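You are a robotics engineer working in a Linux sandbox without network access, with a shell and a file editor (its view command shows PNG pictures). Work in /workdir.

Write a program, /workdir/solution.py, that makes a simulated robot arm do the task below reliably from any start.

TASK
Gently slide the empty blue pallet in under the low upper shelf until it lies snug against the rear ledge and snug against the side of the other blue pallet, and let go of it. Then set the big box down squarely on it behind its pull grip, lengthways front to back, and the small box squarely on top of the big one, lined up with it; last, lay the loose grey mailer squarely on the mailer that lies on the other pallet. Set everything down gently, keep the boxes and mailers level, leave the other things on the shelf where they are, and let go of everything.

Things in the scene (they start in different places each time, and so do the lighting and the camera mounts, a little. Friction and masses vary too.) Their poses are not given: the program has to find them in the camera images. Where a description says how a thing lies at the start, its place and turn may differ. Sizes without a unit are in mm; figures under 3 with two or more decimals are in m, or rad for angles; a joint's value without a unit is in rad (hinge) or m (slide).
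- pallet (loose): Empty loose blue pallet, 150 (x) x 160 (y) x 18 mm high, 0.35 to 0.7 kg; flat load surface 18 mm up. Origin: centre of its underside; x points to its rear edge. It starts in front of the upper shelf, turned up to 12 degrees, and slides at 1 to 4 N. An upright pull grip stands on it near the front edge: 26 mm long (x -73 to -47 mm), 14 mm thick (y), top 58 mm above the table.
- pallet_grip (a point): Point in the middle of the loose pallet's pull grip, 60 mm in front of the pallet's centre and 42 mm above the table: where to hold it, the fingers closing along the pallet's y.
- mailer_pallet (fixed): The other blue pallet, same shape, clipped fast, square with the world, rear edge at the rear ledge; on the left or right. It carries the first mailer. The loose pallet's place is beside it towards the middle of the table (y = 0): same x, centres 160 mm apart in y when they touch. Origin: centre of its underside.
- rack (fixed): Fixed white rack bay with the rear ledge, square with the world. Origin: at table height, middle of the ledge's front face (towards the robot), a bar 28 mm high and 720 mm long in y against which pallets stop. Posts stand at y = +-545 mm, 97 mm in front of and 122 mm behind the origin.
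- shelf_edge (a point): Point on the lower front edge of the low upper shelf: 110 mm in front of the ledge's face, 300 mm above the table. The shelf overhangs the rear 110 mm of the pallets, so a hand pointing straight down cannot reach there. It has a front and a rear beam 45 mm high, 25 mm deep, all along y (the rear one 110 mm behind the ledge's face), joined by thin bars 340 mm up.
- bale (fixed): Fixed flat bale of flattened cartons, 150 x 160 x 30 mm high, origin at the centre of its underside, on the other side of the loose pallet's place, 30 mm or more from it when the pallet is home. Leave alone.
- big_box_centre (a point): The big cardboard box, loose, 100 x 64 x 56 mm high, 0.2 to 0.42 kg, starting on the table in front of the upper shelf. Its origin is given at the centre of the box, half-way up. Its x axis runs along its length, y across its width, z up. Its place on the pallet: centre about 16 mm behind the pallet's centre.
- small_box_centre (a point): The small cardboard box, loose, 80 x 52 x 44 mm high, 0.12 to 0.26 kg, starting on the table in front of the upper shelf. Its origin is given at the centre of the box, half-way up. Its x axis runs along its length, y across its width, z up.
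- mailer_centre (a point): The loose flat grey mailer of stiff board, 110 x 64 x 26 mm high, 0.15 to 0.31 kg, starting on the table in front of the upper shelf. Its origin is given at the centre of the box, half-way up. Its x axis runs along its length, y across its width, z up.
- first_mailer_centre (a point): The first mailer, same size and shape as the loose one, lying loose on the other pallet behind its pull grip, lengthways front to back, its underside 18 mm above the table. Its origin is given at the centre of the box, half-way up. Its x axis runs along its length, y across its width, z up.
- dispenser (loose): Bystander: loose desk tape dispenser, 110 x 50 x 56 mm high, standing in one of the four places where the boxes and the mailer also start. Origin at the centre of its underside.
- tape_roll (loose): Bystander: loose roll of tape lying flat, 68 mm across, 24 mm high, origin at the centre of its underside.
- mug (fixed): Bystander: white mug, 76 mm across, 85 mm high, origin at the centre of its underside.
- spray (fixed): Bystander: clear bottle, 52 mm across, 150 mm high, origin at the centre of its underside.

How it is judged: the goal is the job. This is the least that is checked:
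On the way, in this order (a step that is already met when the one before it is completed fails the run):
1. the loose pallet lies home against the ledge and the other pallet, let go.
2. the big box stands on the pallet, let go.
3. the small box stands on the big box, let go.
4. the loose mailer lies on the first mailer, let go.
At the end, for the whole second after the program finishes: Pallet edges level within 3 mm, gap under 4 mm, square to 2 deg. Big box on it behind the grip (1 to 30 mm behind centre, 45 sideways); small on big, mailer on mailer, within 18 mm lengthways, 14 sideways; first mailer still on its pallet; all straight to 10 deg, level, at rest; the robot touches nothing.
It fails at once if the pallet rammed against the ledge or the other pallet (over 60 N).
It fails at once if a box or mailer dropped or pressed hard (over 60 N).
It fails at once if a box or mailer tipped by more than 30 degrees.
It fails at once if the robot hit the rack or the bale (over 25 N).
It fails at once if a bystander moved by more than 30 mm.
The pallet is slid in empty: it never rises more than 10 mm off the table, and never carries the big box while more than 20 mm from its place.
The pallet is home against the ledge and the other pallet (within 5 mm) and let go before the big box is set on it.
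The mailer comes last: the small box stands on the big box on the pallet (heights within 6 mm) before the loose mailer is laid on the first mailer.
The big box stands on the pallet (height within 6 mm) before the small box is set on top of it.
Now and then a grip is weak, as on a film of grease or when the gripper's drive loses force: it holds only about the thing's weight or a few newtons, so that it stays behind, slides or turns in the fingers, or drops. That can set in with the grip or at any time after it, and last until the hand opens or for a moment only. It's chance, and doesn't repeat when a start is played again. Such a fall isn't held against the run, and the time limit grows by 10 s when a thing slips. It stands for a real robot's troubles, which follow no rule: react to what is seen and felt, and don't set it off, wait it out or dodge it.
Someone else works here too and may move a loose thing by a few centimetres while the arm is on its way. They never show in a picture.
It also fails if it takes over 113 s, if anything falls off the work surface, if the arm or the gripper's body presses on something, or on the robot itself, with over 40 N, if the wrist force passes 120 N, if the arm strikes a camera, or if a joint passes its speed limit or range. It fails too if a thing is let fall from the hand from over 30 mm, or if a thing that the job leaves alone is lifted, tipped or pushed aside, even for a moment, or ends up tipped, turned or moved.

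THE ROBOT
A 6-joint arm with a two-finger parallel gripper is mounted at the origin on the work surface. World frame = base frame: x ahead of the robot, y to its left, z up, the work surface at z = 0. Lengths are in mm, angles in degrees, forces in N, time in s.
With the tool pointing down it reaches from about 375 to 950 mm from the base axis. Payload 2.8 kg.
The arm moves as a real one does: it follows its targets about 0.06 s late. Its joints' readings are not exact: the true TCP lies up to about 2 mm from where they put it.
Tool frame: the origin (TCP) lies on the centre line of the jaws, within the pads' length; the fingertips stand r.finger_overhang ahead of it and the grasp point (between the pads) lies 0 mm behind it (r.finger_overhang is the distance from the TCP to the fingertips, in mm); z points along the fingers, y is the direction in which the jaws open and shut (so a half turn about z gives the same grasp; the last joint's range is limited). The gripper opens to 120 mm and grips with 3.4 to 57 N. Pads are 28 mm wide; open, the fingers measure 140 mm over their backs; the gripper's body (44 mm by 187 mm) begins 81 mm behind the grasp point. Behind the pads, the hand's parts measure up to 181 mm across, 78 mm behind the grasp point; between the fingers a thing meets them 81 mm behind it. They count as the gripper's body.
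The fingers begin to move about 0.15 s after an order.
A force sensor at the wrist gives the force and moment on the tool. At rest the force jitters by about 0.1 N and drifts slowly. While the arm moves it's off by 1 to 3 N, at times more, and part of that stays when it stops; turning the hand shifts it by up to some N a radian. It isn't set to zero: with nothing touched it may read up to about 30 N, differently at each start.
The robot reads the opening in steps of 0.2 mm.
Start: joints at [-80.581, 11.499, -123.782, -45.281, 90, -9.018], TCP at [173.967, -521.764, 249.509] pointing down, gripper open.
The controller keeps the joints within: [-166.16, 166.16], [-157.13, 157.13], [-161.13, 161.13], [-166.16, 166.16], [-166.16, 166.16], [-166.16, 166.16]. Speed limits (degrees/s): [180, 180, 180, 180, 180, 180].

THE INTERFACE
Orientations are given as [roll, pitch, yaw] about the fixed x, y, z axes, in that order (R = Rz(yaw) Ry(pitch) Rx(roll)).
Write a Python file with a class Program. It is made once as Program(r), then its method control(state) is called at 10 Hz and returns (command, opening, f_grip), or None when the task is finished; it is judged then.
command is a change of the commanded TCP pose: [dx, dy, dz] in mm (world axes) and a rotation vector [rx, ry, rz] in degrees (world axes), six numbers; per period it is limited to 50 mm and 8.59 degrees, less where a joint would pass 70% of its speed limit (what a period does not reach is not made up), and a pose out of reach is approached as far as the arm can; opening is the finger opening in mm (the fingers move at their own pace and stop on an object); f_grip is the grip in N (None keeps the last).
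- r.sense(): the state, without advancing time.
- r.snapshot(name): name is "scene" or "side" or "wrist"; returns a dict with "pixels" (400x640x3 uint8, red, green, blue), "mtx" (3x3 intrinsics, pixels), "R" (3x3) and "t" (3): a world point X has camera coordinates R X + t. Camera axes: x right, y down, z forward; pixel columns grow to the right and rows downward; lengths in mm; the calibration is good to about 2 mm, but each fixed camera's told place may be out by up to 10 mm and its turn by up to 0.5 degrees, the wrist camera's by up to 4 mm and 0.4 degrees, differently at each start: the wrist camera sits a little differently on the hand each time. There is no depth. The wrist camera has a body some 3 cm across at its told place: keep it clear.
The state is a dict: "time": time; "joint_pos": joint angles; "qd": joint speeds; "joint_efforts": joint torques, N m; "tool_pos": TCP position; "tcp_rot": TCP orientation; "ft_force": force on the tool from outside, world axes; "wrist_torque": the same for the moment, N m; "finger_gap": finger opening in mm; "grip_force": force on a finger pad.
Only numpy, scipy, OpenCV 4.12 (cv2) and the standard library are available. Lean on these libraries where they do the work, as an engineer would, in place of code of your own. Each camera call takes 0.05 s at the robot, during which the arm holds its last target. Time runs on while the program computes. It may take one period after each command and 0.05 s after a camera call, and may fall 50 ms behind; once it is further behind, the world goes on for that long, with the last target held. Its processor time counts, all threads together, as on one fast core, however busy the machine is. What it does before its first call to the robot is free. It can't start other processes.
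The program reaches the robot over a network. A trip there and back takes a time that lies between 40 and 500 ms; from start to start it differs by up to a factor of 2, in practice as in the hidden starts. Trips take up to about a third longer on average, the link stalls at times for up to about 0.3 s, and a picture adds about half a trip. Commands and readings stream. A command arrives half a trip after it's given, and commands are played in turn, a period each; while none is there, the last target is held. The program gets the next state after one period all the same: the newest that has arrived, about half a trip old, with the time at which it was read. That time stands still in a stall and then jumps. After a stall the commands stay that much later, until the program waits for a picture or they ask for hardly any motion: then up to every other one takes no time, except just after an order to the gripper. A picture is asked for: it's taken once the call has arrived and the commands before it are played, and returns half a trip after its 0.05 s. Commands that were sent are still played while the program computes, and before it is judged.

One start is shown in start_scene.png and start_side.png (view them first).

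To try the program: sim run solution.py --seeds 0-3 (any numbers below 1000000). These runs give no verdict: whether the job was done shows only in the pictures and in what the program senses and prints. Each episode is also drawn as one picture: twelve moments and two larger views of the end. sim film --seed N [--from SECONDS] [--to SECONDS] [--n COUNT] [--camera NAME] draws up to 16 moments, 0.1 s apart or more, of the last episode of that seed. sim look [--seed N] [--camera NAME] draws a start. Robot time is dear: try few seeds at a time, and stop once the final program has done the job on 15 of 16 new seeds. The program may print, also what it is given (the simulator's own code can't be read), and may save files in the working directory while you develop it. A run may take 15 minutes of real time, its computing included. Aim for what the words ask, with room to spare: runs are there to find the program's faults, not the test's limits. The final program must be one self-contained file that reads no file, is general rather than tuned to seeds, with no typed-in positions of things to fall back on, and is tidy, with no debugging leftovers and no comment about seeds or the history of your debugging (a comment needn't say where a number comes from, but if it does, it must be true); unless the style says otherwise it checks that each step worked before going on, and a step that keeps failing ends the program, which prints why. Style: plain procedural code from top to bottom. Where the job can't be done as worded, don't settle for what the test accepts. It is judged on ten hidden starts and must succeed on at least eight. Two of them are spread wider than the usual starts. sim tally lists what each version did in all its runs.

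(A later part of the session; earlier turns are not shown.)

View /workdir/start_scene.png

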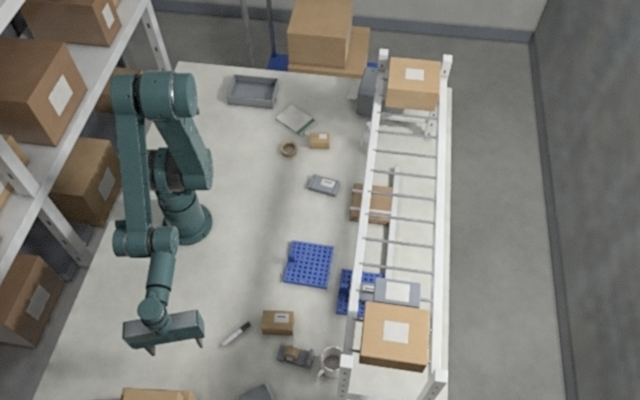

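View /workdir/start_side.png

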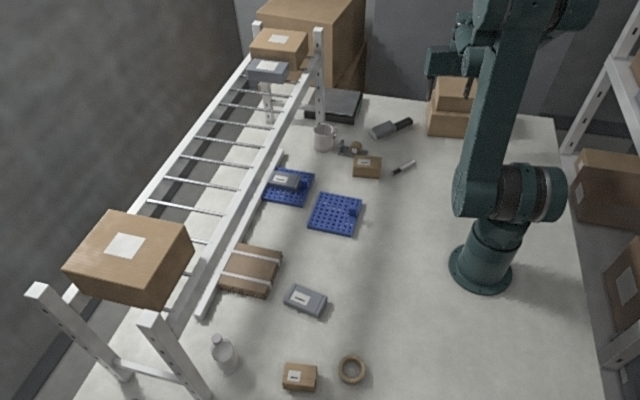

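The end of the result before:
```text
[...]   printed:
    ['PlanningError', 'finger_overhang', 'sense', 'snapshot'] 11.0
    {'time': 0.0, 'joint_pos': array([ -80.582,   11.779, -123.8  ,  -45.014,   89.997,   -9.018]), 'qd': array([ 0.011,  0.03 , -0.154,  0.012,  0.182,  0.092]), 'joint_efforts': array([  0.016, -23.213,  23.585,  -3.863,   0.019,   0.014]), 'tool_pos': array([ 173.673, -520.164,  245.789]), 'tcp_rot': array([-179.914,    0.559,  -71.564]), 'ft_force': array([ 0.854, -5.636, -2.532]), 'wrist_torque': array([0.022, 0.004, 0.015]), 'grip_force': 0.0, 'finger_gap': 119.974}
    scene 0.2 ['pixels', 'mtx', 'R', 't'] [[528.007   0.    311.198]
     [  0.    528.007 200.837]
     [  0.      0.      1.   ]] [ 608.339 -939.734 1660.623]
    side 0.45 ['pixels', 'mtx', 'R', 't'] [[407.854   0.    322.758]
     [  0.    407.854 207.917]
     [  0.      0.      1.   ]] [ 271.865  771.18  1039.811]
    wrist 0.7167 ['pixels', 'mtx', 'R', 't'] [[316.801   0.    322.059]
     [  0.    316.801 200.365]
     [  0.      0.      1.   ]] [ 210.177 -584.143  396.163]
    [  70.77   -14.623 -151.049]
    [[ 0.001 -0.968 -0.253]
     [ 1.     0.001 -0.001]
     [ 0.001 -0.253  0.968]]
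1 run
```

```bash
cd /workdir; cat > dev/bp.py <<'E'
import pickle,numpy as np,cv2
d=pickle.load(open('dev/p0.pkl','rb'))
def bp(c,u,v,z):
    o=-c['R'].T@c['t']; r=c['R'].T@np.linalg.inv(c['mtx'])@[u,v,1]; return (o+r*(z-o[2])/r[2]).round()
c=d['scene']
for n,a in dict(pal=(312,262,18),grip=(294,257,50),big=(294,298,56),small=(317,198,44),mail=(268,362,26),disp=(318,155,20),tape=(288,136,20),bale=(371,199,30),p2fl=(342,267,18),p2fr=(336,311,18),ledge=(401,172,28),mug=(332,352,85),pen=(240,348,5),boxes=(160,388,150)).items(): print(n,bp(c,*a))
for n in d: cv2.imwrite(f'dev/{n}.png',cv2.resize(d[n]['pixels'][...,::-1],None,fx=2,fy=2,interpolation=cv2.INTER_CUBIC))
E
python3 dev/bp.py; ls pics
```

View /workdir/dev/side.png

```text
pal [ 491. -112.   18.]
grip [ 429. -118.   50.]
big [ 456. -269.   56.]
small [471. 138.  44.]
mail [ 410. -477.   26.]
disp [442. 358.  20.]
tape [308. 436.  20.]
bale [669. 175.  30.]
p2fl [ 596. -114.   18.]
p2fr [ 596. -276.   18.]
ledge [772. 319.  28.]
mug [ 601. -434.   85.]
pen [ 311. -441.    5.]
boxes [ 143. -629.  150.]
look_1.png
look_2.png
look_3.png
look_4.png
```

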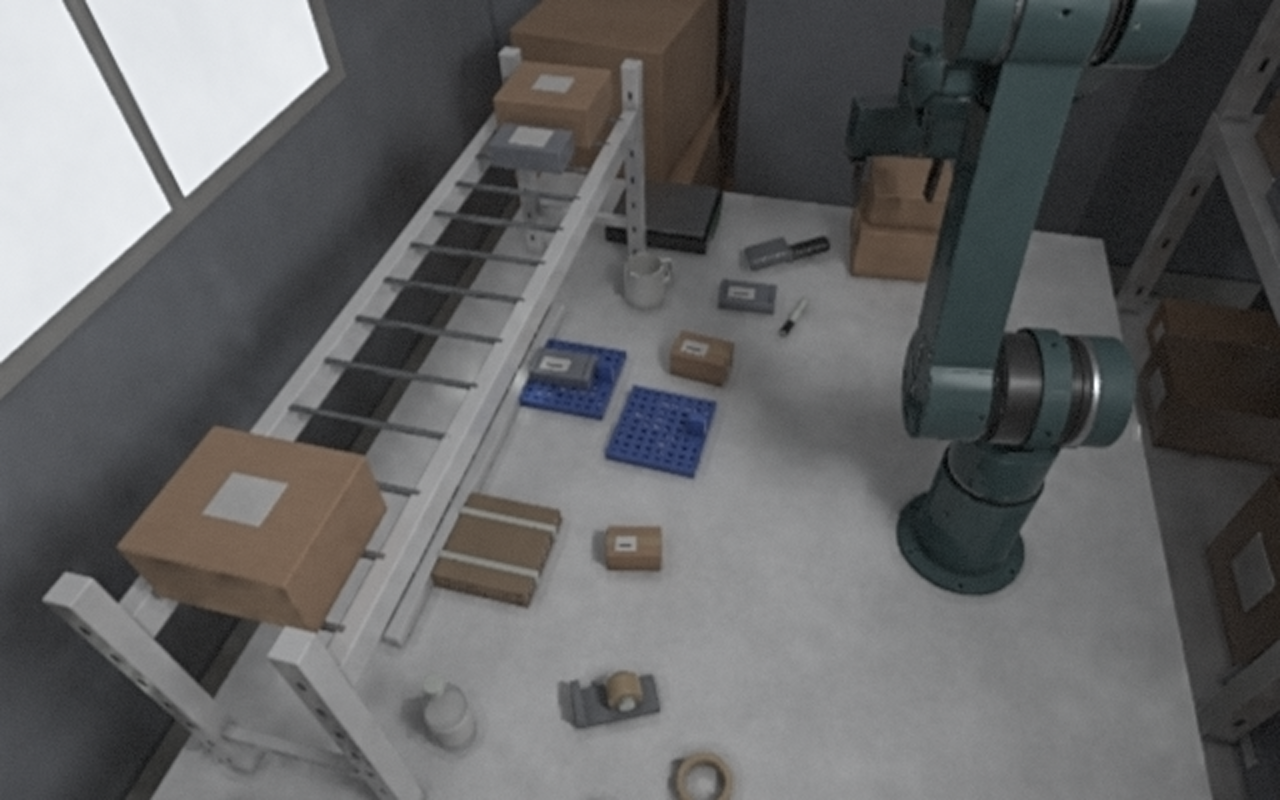

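```bash
cd /workdir; cat > dev/p1.py <<'E'
import numpy as np, pickle, time
from scipy.spatial.transform import Rotation as Ro
np.set_printoptions(precision=2,suppress=True,linewidth=150)
def hand(yaw,tilt): return Ro.from_euler('xyz',[180,-tilt,yaw],degrees=True)
class Program:
    def __init__(s,r):
        s.r=r; s.st=r.sense(); s.p=s.st['tool_pos'].copy(); s.R=Ro.from_euler('xyz',s.st['tcp_rot'],degrees=True); s.g=s.run(); s.log=[]; s.pics=[]; s.o=120
    def move(s,p,R,v=250,w=45):
        d=np.array(p)-s.p; rv=(R*s.R.inv()).as_rotvec(degrees=True)
        n=int(np.ceil(10*1.5*max(np.linalg.norm(d)/v,np.linalg.norm(rv)/w,.2)))
        u=np.linspace(0,1,n+1); u=u*u*(3-2*u)
        for k in np.diff(u):
            s.p=s.p+d*k; s.R=Ro.from_rotvec(rv*k,degrees=True)*s.R
            yield np.r_[d*k,rv*k]
        for i in range(4): yield np.zeros(6)
    def snap(s,n):
        c=s.r.snapshot(n); c['name']=n; c['st']=s.r.sense(); s.pics.append(c); st=c['st']
        print(n,round(st['time'],2),s.p,st['tool_pos']-s.p,st['tcp_rot'],st['joint_pos'],st['ft_force'])
    def run(s):
        s.snap('scene'); s.snap('side')
        for p,y,t in [((420,-380,250),0,0),((440,-150,250),0,0),((440,100,250),0,0),((420,350,250),0,0),((420,350,180),20,35),((500,0,180),0,25),((540,0,150),0,45),((480,-100,150),0,40),((430,-100,150),0,35),((430,-400,180),-20,40)]:
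            yield from s.move(p,hand(y,t)); s.snap('wrist')
        s.o=0
        for i in range(20): yield np.zeros(6)
        s.snap('wrist');s.snap('side');s.snap('scene')
        pickle.dump((s.log,s.pics),open('dev/p1_%d.pkl'%(time.time()%100000),'wb'))
    def control(s,st):
        s.st=st; s.log.append((st,s.p.copy(),s.R.as_matrix(),s.o))
        c=next(s.g,None)
        return None if c is None else (c,s.o,30)
E
sim run dev/p1.py --seeds 1; ls dev pics
```

```text
seed 1: ran (25.47 s)
  peaks (forces smoothed over 0.04 s; joint_speed as a share of its limit): {'wrist_N': 2.14, 'joint_speed': 0.55}
  printed:
    scene 0.2 [ 173.67 -520.16  245.79] [ 0.03 -0.01  0.03] [-179.91    0.55  -71.56] [ -80.58   11.78 -123.8   -45.02   90.     -9.02] [ 0.82 -5.65 -2.55]
    side 0.45 [ 173.67 -520.16  245.79] [ 0.02 -0.02  0.04] [-179.91    0.55  -71.56] [ -80.58   11.78 -123.8   -45.02   90.     -9.02] [ 0.8  -5.53 -2.29]
    wrist 3.52 [ 420. -380.  250.] [ 0.27 -1.6   3.73] [179.91  -0.55   0.01] [ -51.13   13.02 -121.14  -44.59   90.37  -51.14] [ 1.8  -2.1  -2.38]
    wrist 5.58 [ 440. -150.  250.] [ 0.47 -1.26  3.97] [179.92  -0.59   0.04] [ -29.73    0.25 -136.35  -47.14   90.22  -29.77] [ 1.87 -2.05 -2.13]
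    wrist 7.75 [440. 100. 250.] [ 0.2  -1.45  3.74] [179.9   -0.58   0.02] [   1.66   -1.75 -138.37  -47.2    89.88    1.64] [ 1.83 -2.57 -2.12]
    wrist 10.02 [420. 350. 250.] [ 0.26 -1.58  3.47] [179.88  -0.55   0.01] [  30.74   10.56 -124.46  -45.44   89.62   30.73] [ 1.91 -1.98 -2.54]
    wrist 12.07 [420. 350. 180.] [ 0.52 -1.43  3.11] [179.92 -35.52  19.98] [  34.02   46.   -142.03 -132.7    81.83   11.5 ] [-0.03 -1.93 -1.5 ]
    wrist 14.94 [500.  -0. 180.] [ 0.23 -1.66  3.77] [179.9  -25.56   0.  ] [ -12.59   34.94 -149.61 -119.59   95.3   -11.39] [ 0.49 -2.31 -1.58]
    wrist 16.31 [540.   0. 150.] [ 1.5  -1.64  4.59] [179.82 -45.74   0.11] [ -13.4    64.73 -139.8  -159.5    99.45   -9.51] [-0.49 -1.88 -1.03]
    wrist 17.68 [ 480. -100.  150.] [ 0.32 -2.58  3.84] [179.91 -40.62  -0.1 ] [ -31.52   63.04 -149.67 -158.96  109.75  -24.86] [-0.36 -2.04 -1.12]
    wrist 18.73 [ 430. -100.  150.] [ 0.1  -1.1   3.73] [179.98 -35.51   0.  ] [ -34.74   64.3  -158.06 -162.76  109.32  -29.44] [ 0.28 -2.63 -1.17]
    wrist 21.3 [ 430. -400.  180.] [ 0.15 -1.32  3.54] [179.95 -40.53 -20.02] [ -61.26   46.7  -137.45 -126.91  115.33  -33.67] [ 0.13 -2.35 -1.23]
    wrist 23.57 [ 430. -400.  180.] [ 0.35 -1.73  3.79] [179.91 -40.58 -19.99] [ -61.27   46.7  -137.39 -126.91  115.33  -33.67] [ 0.3  -2.56 -0.96]
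    side 23.84 [ 430. -400.  180.] [ 0.35 -1.73  3.78] [179.91 -40.57 -19.99] [ -61.27   46.7  -137.39 -126.91  115.33  -33.67] [ 0.08 -2.58 -1.08]
    scene 24.1 [ 430. -400.  180.] [ 0.35 -1.73  3.8 ] [179.9  -40.58 -19.99] [ -61.27   46.7  -137.39 -126.91  115.33  -33.67] [-0.   -2.65 -0.87]
seed 1 drawn, picture: /workdir/pics/film_2_1.png
1 run
dev:
bp.py
p0.pkl
p0.py
p1.py
p1_15495.pkl
scene.png
side.png
wrist.png

pics:
film_2_1.png
look_1.png
look_2.png
look_3.png
look_4.png
```

```bash
cd /workdir; cat > dev/sheet.py <<'E'
import pickle,sys,numpy as np,cv2
def sheet(ims,path,cols=3):
    ims=list(ims)
    while len(ims)%cols: ims.append(np.zeros_like(ims[0]))
    cv2.imwrite(path,np.vstack([np.hstack(ims[i:i+cols]) for i in range(0,len(ims),cols)])[...,::-1])
if __name__=='__main__':
    log,pics=pickle.load(open(sys.argv[1],'rb'))
    sheet([p['pixels'] for p in pics[2:]][:13],'dev/sheet.png')
E
python3 dev/sheet.py dev/p1_*.pkl
cat > dev/kin.py <<'E'
import pickle,glob,numpy as np
from scipy.spatial.transform import Rotation as Ro
np.set_printoptions(precision=3,suppress=True,linewidth=150)
log,pics=pickle.load(open(glob.glob('dev/p1_*.pkl')[0],'rb'))
q=np.radians([l[0]['joint_pos'] for l in log]); P=np.array([l[0]['tool_pos'] for l in log]); R=Ro.from_euler('xyz',[l[0]['tcp_rot'] for l in log],degrees=True).as_matrix()
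e=np.c_[np.cos(q[:,0]),np.sin(q[:,0]),0*q[:,0]]; n=np.c_[-e[:,1],e[:,0],0*q[:,0]]; z=np.array([0,0,1.])+0*e
def d(a): return e*np.sin(a)[:,None]+z*np.cos(a)[:,None]
a2=q[:,1]; a3=a2-q[:,2]; a4=a3+q[:,3]
h=np.pi/2
cols=[z,e,n,d(a2),d(a2+h),d(a3),d(a3+h),d(a4),d(a4+h),R[:,:,2]]
A=np.stack([c.ravel() for c in cols],1); x,*_=np.linalg.lstsq(A,P.ravel(),rcond=None); print(x,np.abs(A@x-P.ravel()).max())
for i in (0,100,150): print(np.degrees(q[i]), np.degrees(a4[i]), R[i,:,2]@np.c_[d(a4)[i],d(a4+h)[i],n[i]])
for l in log[:40]: print(round(l[0]['time'],3),l[0]['tool_pos'],l[1],l[0]['ft_force'])
for l in log[-20:]: print(round(l[0]['time'],3),l[0]['finger_gap'],l[3],l[0]['grip_force'])
E
python3 dev/kin.py
```

View /workdir/dev/sheet.png

View /workdir/pics/film_2_1.png

```text
[329.86   0.    86.23 419.34   0.   369.02  -0.   199.95   0.   229.06] 9.379164112033322e-13
[ -80.582   11.779 -123.8    -45.014   89.997   -9.018] 90.56509039898427 [-0.  1. -0.]
[  33.945   45.184 -141.567 -130.946   81.859   12.044] 55.80510775792237 [-0.     0.99  -0.142]
[ -31.483   63.262 -149.677 -159.153  109.782  -24.812] 53.786265057016 [0.    0.941 0.338]
0.0 [ 173.673 -520.164  245.789] [ 173.673 -520.164  245.789] [ 0.854 -5.636 -2.532]
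0.55 [ 173.698 -520.197  245.847] [ 174.921 -519.454  245.811] [ 0.885 -5.503 -2.158]
0.65 [ 173.698 -520.174  245.82 ] [ 178.52  -517.406  245.872] [ 0.945 -5.521 -2.536]
0.75 [ 173.808 -520.153  245.834] [ 184.258 -514.141  245.97 ] [ 0.161 -5.374 -3.443]
0.85 [ 177.587 -518.751  246.353] [ 191.92  -509.781  246.101] [-0.178 -5.879 -3.295]
0.95 [ 184.473 -517.707  249.864] [ 201.292 -504.448  246.261] [ 0.933 -5.625 -2.348]
1.05 [ 192.825 -513.203  251.002] [ 212.162 -498.263  246.447] [-0.313 -5.828 -0.952]
1.142 [ 201.56  -506.975  250.369] [ 224.314 -491.348  246.655] [-0.448 -5.119 -4.013]
1.25 [ 213.412 -500.097  250.65 ] [ 237.536 -483.825  246.881] [ 1.119 -5.075 -2.249]
1.35 [ 225.618 -493.184  250.94 ] [ 251.613 -475.815  247.122] [ 1.057 -5.063 -1.679]
1.442 [ 237.735 -486.255  251.149] [ 266.331 -467.44   247.373] [ 4.218 -3.701 -3.756]
1.55 [ 252.927 -477.608  251.441] [ 281.477 -458.822  247.632] [ 1.251 -3.743 -2.161]
1.65 [ 267.821 -469.179  251.72 ] [ 296.837 -450.082  247.895] [ 0.507 -2.057 -3.037]
1.75 [ 282.892 -460.294  251.78 ] [ 312.196 -441.342  248.157] [ 1.118 -3.549 -3.317]
1.85 [ 297.931 -450.756  251.807] [ 327.342 -432.724  248.416] [ 2.842 -3.221  1.208]
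1.95 [ 312.621 -440.658  251.744] [ 342.061 -424.349  248.668] [ 3.978 -2.583 -3.447]
2.05 [ 327.416 -431.532  252.992] [ 356.138 -416.339  248.908] [ 1.618 -2.911 -2.112]
2.142 [ 341.226 -424.596  254.674] [ 369.359 -408.815  249.134] [ 2.392 -0.683 -2.867]
2.25 [ 356.573 -416.2    255.232] [ 381.511 -401.901  249.342] [ 4.291 -2.402 -3.382]
2.342 [ 368.875 -409.682  255.807] [ 392.381 -395.716  249.528] [ 2.086 -1.857 -1.731]
2.45 [ 382.279 -402.577  256.455] [ 401.754 -390.382  249.688] [ 2.092 -4.13  -1.688]
2.55 [ 392.961 -396.295  256.445] [ 409.416 -386.023  249.819] [ 2.135 -1.836 -3.452]
2.65 [ 402.399 -391.054  256.128] [ 415.153 -382.758  249.917] [ 2.838 -1.813 -1.238]
2.75 [ 410.04  -386.989  255.174] [ 418.753 -380.71   249.979] [ 2.241 -2.589 -0.875]
2.85 [ 415.662 -383.987  254.462] [ 420. -380.  250.] [ 2.9   -2.257 -2.277]
2.95 [ 419.098 -382.177  254.088] [ 420. -380.  250.] [ 1.375 -2.409 -2.291]
3.042 [ 420.228 -381.588  253.897] [ 420. -380.  250.] [ 2.004 -2.523 -2.6  ]
3.15 [ 420.234 -381.595  253.772] [ 420. -380.  250.] [ 2.079 -2.197 -2.194]
3.25 [ 420.237 -381.606  253.778] [ 420. -380.  250.] [ 2.179 -2.051 -2.526]
3.617 [ 420.284 -381.613  253.738] [ 420.292 -376.647  250.   ] [ 2.06  -1.955 -2.477]
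3.717 [ 420.286 -381.601  253.727] [ 421.108 -367.259  250.   ] [ 1.673 -2.397 -2.394]
3.817 [ 421.821 -379.734  253.677] [ 422.362 -352.843  250.   ] [ 2.749 -3.302 -2.356]
3.917 [ 421.888 -368.759  251.373] [ 423.965 -334.402  250.   ] [ 0.413 -2.251 -4.386]
4.017 [ 422.599 -352.722  251.324] [ 425.831 -312.945  250.   ] [ 1.388 -2.259 -3.667]
4.117 [ 424.617 -334.013  252.892] [ 427.872 -289.475  250.   ] [ 2.817 -3.063 -1.327]
4.217 [ 426.458 -312.085  253.333] [ 430. -265.  250.] [ 2.311 -3.367 -2.183]
4.317 [ 428.532 -288.456  253.534] [ 432.128 -240.525  250.   ] [ 3.217 -3.132 -3.043]
4.417 [ 430.684 -263.899  253.691] [ 434.169 -217.055  250.   ] [ 2.443 -2.879 -1.492]
4.517 [ 432.822 -239.379  253.815] [ 436.035 -195.598  250.   ] [ 3.11  -1.498 -1.322]
4.617 [ 434.872 -215.944  253.937] [ 437.638 -177.157  250.   ] [ 2.824 -1.692 -1.771]
21.4 119.974 0 0.0
21.492 119.974 0 0.0
21.6 119.52799999999999 0 0.0
21.7 100.127 0 0.0
21.792 75.151 0 0.0
21.9 44.153999999999996 0 0.0
22.0 15.610000000000001 0 0.0
22.1 2.007 0 0.0
22.2 0.446 0 0.0
22.3 0.446 0 0.0
22.4 0.446 0 0.0
22.5 0.446 0 0.0
22.6 0.446 0 0.0
22.7 0.446 0 0.0
22.8 0.446 0 0.0
22.9 0.446 0 0.0
23.0 0.446 0 0.0
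23.1 0.446 0 0.0
23.2 0.446 0 0.0
23.292 0.446 0 0.0
```

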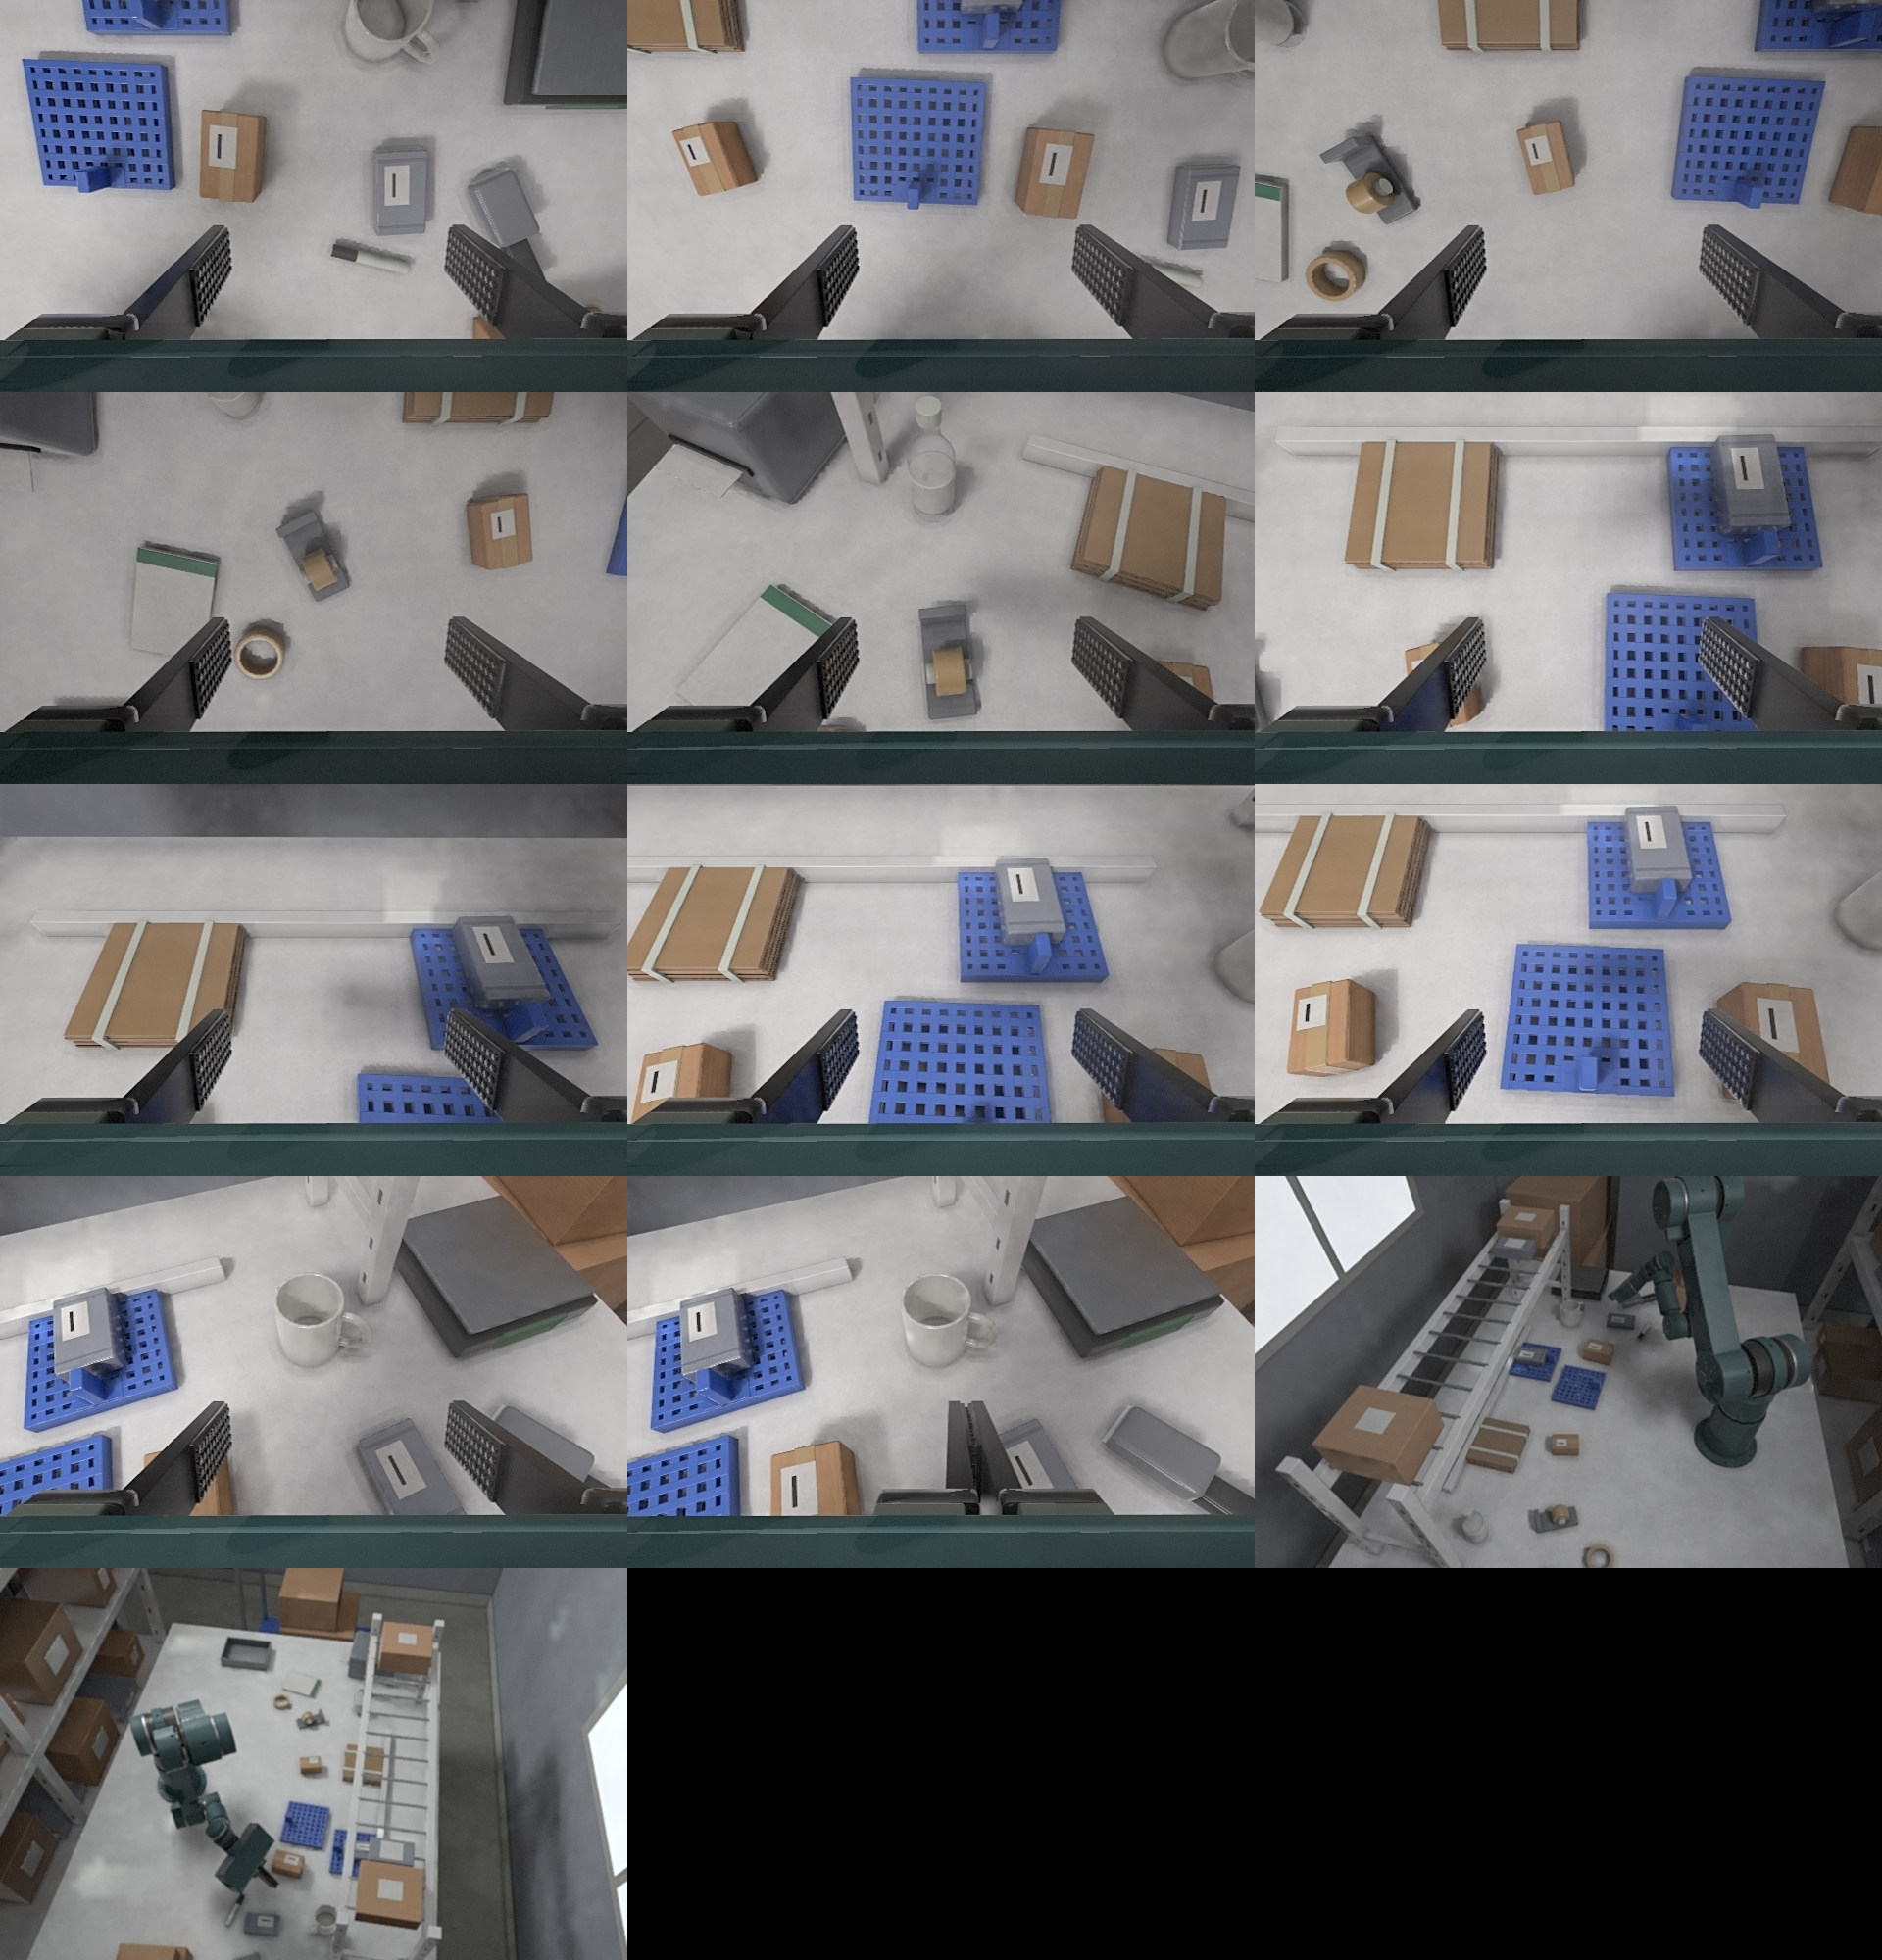

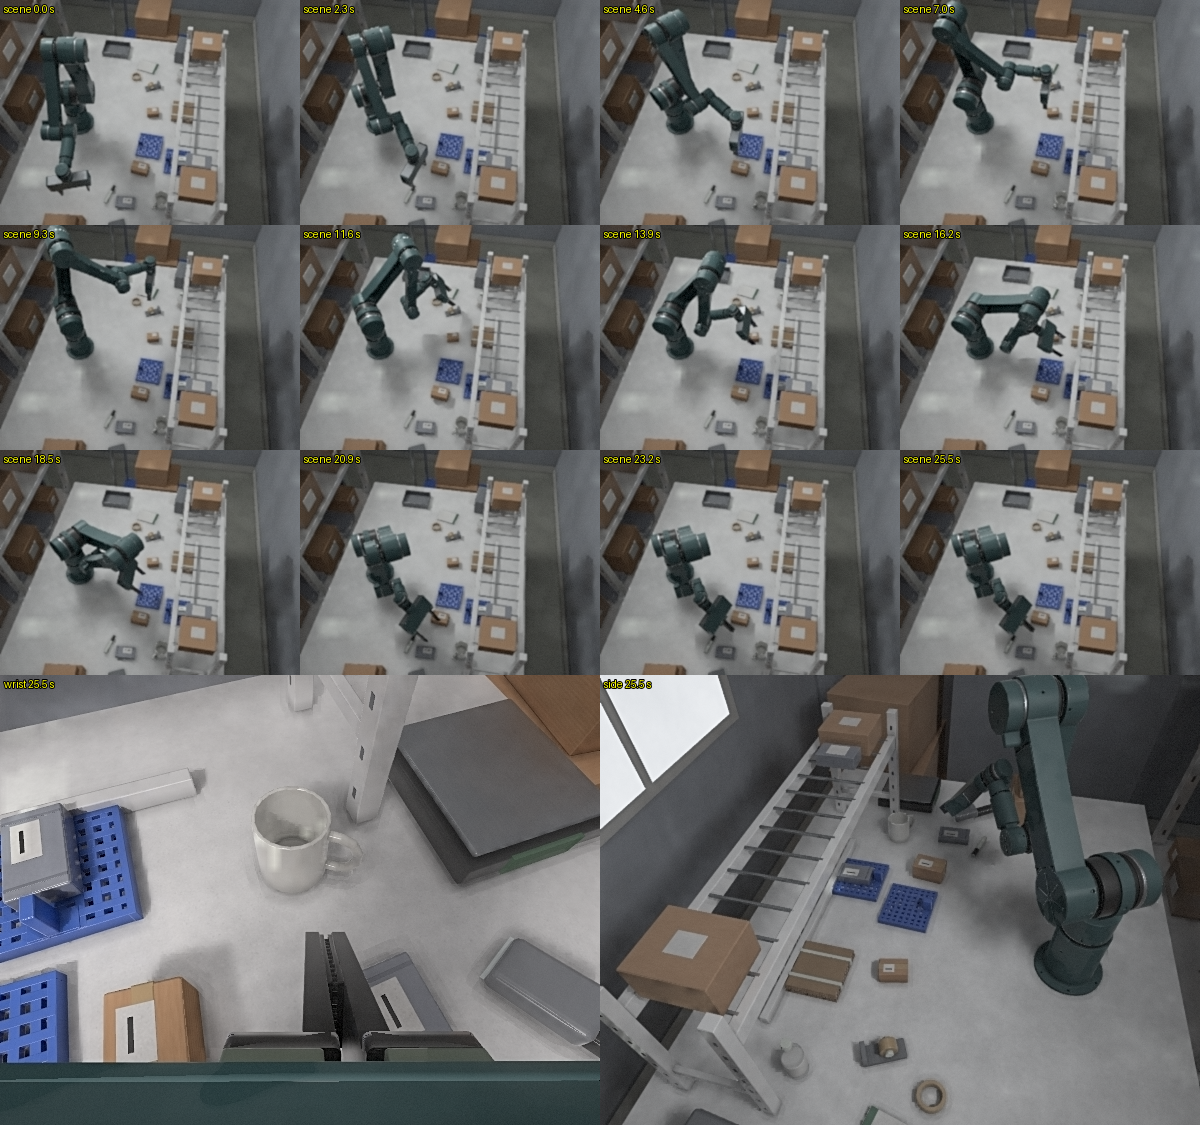

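```bash
cd /workdir; for s in $(seq 4 23); do sim look --seed $s >/dev/null; done; python3 - <<'E'
import cv2,numpy as np,glob,re
fs=sorted(glob.glob('pics/look_*.png'),key=lambda f:int(re.findall(r'\d+',f)[0]))[4:]
print(fs)
ims=[cv2.resize(cv2.imread(f)[60:400,170:420],None,fx=1.5,fy=1.45,interpolation=cv2.INTER_CUBIC) for f in fs]
cv2.imwrite('dev/sheet.png',np.vstack([np.hstack(ims[i:i+5]) for i in range(0,20,5)]))
E
cat > dev/ik.py <<'E'
import numpy as np
from scipy.spatial.transform import Rotation as Ro
np.set_printoptions(precision=0,suppress=True,linewidth=170)
def hand(yaw,tilt): return Ro.from_euler('xyz',[180,-tilt,yaw],degrees=True).as_matrix()
def ik(p,R):
    a=R[:,2]; w=np.array(p)-229.06*a
    q1=np.arctan2(w[1],w[0])-np.arcsin(86.23/np.hypot(*w[:2]))
    e=np.array([np.cos(q1),np.sin(q1),0]); n=np.array([-e[1],e[0],0])
    t=np.arctan2(a@e,-a[2])
    r=w@e-199.95*np.cos(t); z=w[2]-199.95*np.sin(t); h=z-329.86
    D=np.hypot(r,h); q3=-np.arccos((D*D-419.34**2-369.02**2)/(2*419.34*369.02))
    q2=np.arctan2(r,h)-np.arctan2(369.02*np.sin(-q3),419.34+369.02*np.cos(q3))
    q4=np.pi/2-t-q2+q3
    return np.degrees([q1,q2,q3,q4]),r,z
if __name__=='__main__':
    print(ik((430,-100,153.7),hand(0,35.5)))
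    for p in [(420,130,22),(470,138,22),(420,-200,22),(450,-270,22),(410,-477,22),(440,360,22),(410,0,42),(687,0,46),(687,0,96),(550,0,110),(450,0,110)]:
        for y in (-25,0,25):
            print(p,y,*['| %d %s r%.0f z%.0f'%(t,ik(p,hand(y,t))[0][1:],*ik(p,hand(y,t))[1:]) for t in (20,28,32,36)])
E
python3 dev/ik.py
```

View /workdir/dev/sheet.png

```text
['pics/look_5.png', 'pics/look_6.png', 'pics/look_7.png', 'pics/look_8.png', 'pics/look_9.png', 'pics/look_10.png', 'pics/look_11.png', 'pics/look_12.png', 'pics/look_13.png', 'pics/look_14.png', 'pics/look_15.png', 'pics/look_16.png', 'pics/look_17.png', 'pics/look_18.png', 'pics/look_19.png', 'pics/look_20.png', 'pics/look_21.png', 'pics/look_22.png', 'pics/look_23.png', 'pics/look_24.png']
(array([ -35.,   64., -158., -163.]), np.float64(128.85402673038195), np.float64(238.92658042177055))
(420, 130, 22) -25 | 20 [  68. -146. -140.] r183 z182 | 28 [  76. -144. -152.] r172 z149 | 32 [  79. -142. -157.] r168 z131 | 36 [  83. -140. -161.] r164 z113
(420, 130, 22) 0 | 20 [  73. -147. -149.] r167 z169 | 28 [  82. -144. -164.] r150 z131 | 32 [  86. -142. -170.] r144 z111 | 36 [  90. -140. -175.] r139 z91
(420, 130, 22) 25 | 20 [  72. -148. -149.] r162 z174 | 28 [  82. -145. -164.] r142 z138 | 32 [  87. -144. -170.] r134 z119 | 36 [  91. -142. -175.] r126 z99
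(470, 138, 22) -25 | 20 [  63. -140. -128.] r234 z181 | 28 [  70. -138. -140.] r221 z148 | 32 [  73. -137. -145.] r217 z130 | 36 [  77. -135. -150.] r214 z112
(470, 138, 22) 0 | 20 [  66. -140. -136.] r218 z169 | 28 [  75. -139. -151.] r201 z131 | 32 [  79. -137. -158.] r195 z111 | 36 [  83. -135. -163.] r190 z91
(470, 138, 22) 25 | 20 [  66. -141. -136.] r214 z173 | 28 [  75. -140. -151.] r194 z137 | 32 [  79. -139. -157.] r186 z118 | 36 [  83. -137. -163.] r179 z98
(420, -200, 22) -25 | 20 [  69. -144. -143.] r189 z171 | 28 [  79. -142. -158.] r169 z133 | 32 [  83. -141. -165.] r162 z113 | 36 [  87. -138. -171.] r155 z93
(420, -200, 22) 0 | 20 [  66. -145. -136.] r193 z186 | 28 [  74. -144. -149.] r173 z155 | 32 [  78. -143. -155.] r165 z139 | 36 [  82. -142. -160.] r157 z122
(420, -200, 22) 25 | 20 [  58. -145. -120.] r212 z213 | 28 [  63. -145. -126.] r198 z196 | 32 [  65. -145. -129.] r192 z187 | 36 [  68. -145. -132.] r186 z178
(450, -270, 22) -25 | 20 [  63. -137. -129.] r250 z172 | 28 [  71. -136. -144.] r230 z135 | 32 [  75. -134. -150.] r223 z115 | 36 [  79. -133. -156.] r216 z95
(450, -270, 22) 0 | 20 [  59. -137. -120.] r257 z189 | 28 [  66. -137. -132.] r238 z159 | 32 [  70. -136. -138.] r230 z143 | 36 [  73. -136. -143.] r223 z127
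(450, -270, 22) 25 | 20 [  53. -136. -105.] r279 z217 | 28 [  57. -136. -110.] r267 z201 | 32 [  59. -137. -112.] r261 z193 | 36 [  60. -137. -114.] r256 z184
(410, -477, 22) -25 | 20 [  58. -121. -106.] r360 z181 | 28 [  64. -122. -118.] r341 z147 | 32 [  67. -121. -124.] r334 z129 | 36 [  70. -120. -129.] r327 z110
(410, -477, 22) 0 | 20 [  55. -120.  -94.] r377 z205 | 28 [  58. -121. -101.] r363 z183 | 32 [  60. -121. -104.] r356 z170 | 36 [  62. -121. -108.] r350 z157
(410, -477, 22) 25 | 20 [  51. -117.  -77.] r406 z237 | 28 [  52. -117.  -77.] r403 z228 | 32 [  52. -117.  -77.] r402 z224 | 36 [  53. -117.  -76.] r401 z220
(440, 360, 22) -25 | 20 [  55. -126. -101.] r335 z204 | 28 [  58. -126. -107.] r328 z181 | 32 [  61. -125. -110.] r326 z169 | 36 [  63. -125. -113.] r324 z155
(440, 360, 22) 0 | 20 [  59. -129. -114.] r311 z180 | 28 [  65. -128. -126.] r298 z146 | 32 [  68. -127. -131.] r293 z128 | 36 [  72. -125. -136.] r290 z109
(440, 360, 22) 25 | 20 [  61. -130. -121.] r297 z169 | 28 [  69. -129. -135.] r280 z131 | 32 [  72. -128. -142.] r274 z111 | 36 [  76. -126. -148.] r269 z90
(410, 0, 42) -25 | 20 [  73. -152. -154.] r141 z191 | 28 [  83. -149. -169.] r126 z154 | 32 [  87. -147. -175.] r120 z134 | 36 [  91. -145. -180.] r116 z114
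(410, 0, 42) 0 | 20 [  75. -153. -157.] r132 z191 | 28 [  86. -150. -173.] r112 z153 | 32 [  91. -148. -180.] r104 z134 | 36 [  95. -146. -185.] r97 z114
(410, 0, 42) 25 | 20 [  70. -154. -149.] r136 z208 | 28 [  81. -153. -163.] r115 z179 | 32 [  86. -152. -169.] r106 z163 | 36 [  90. -150. -174.] r97 z148
(687, 0, 46) -25 | 20 [  57. -112.  -98.] r422 z197 | 28 [  62. -112. -111.] r406 z159 | 32 [  65. -112. -117.] r400 z140 | 36 [  68. -111. -123.] r395 z120
(687, 0, 46) 0 | 20 [  57. -113. -100.] r414 z193 | 28 [  63. -114. -114.] r396 z155 | 32 [  65. -113. -121.] r389 z135 | 36 [  68. -113. -127.] r383 z115
(687, 0, 46) 25 | 20 [  56. -113.  -95.] r419 z205 | 28 [  60. -114. -107.] r401 z171 | 32 [  63. -114. -113.] r393 z153 | 36 [  66. -114. -119.] r387 z134
(687, 0, 96) -25 | 20 [  50. -114.  -93.] r422 z247 | 28 [  55. -115. -106.] r406 z209 | 32 [  57. -115. -113.] r400 z190 | 36 [  60. -115. -119.] r395 z170
(687, 0, 96) 0 | 20 [  50. -115.  -95.] r414 z243 | 28 [  55. -117. -110.] r396 z205 | 32 [  58. -117. -116.] r389 z185 | 36 [  61. -116. -123.] r383 z165
(687, 0, 96) 25 | 20 [  48. -115.  -90.] r419 z255 | 28 [  53. -117. -102.] r401 z221 | 32 [  55. -117. -109.] r393 z203 | 36 [  58. -117. -115.] r387 z184
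(550, 0, 110) -25 | 20 [  45. -137. -111.] r283 z260 | 28 [  52. -138. -127.] r268 z223 | 32 [  56. -137. -134.] r262 z203 | 36 [  61. -136. -141.] r258 z183
(550, 0, 110) 0 | 20 [  45. -138. -113.] r275 z258 | 28 [  53. -139. -130.] r257 z220 | 32 [  58. -139. -138.] r249 z200 | 36 [  62. -138. -146.] r243 z179
(550, 0, 110) 25 | 20 [  42. -138. -106.] r280 z271 | 28 [  49. -140. -121.] r261 z238 | 32 [  53. -140. -128.] r253 z221 | 36 [  57. -140. -134.] r246 z203
(450, 0, 110) -25 | 20 [  50. -152. -131.] r182 z259 | 28 [  61. -152. -150.] r166 z222 | 32 [  67. -151. -158.] r161 z203 | 36 [  72. -149. -165.] r156 z182
(450, 0, 110) 0 | 20 [  51. -154. -134.] r173 z259 | 28 [  64. -153. -154.] r154 z221 | 32 [  70. -152. -163.] r146 z201 | 36 [  75. -151. -171.] r139 z181
(450, 0, 110) 25 | 20 [  46. -154. -125.] r177 z274 | 28 [  57. -155. -142.] r157 z243 | 32 [  63. -155. -150.] r148 z227 | 36 [  69. -154. -158.] r140 z210
```

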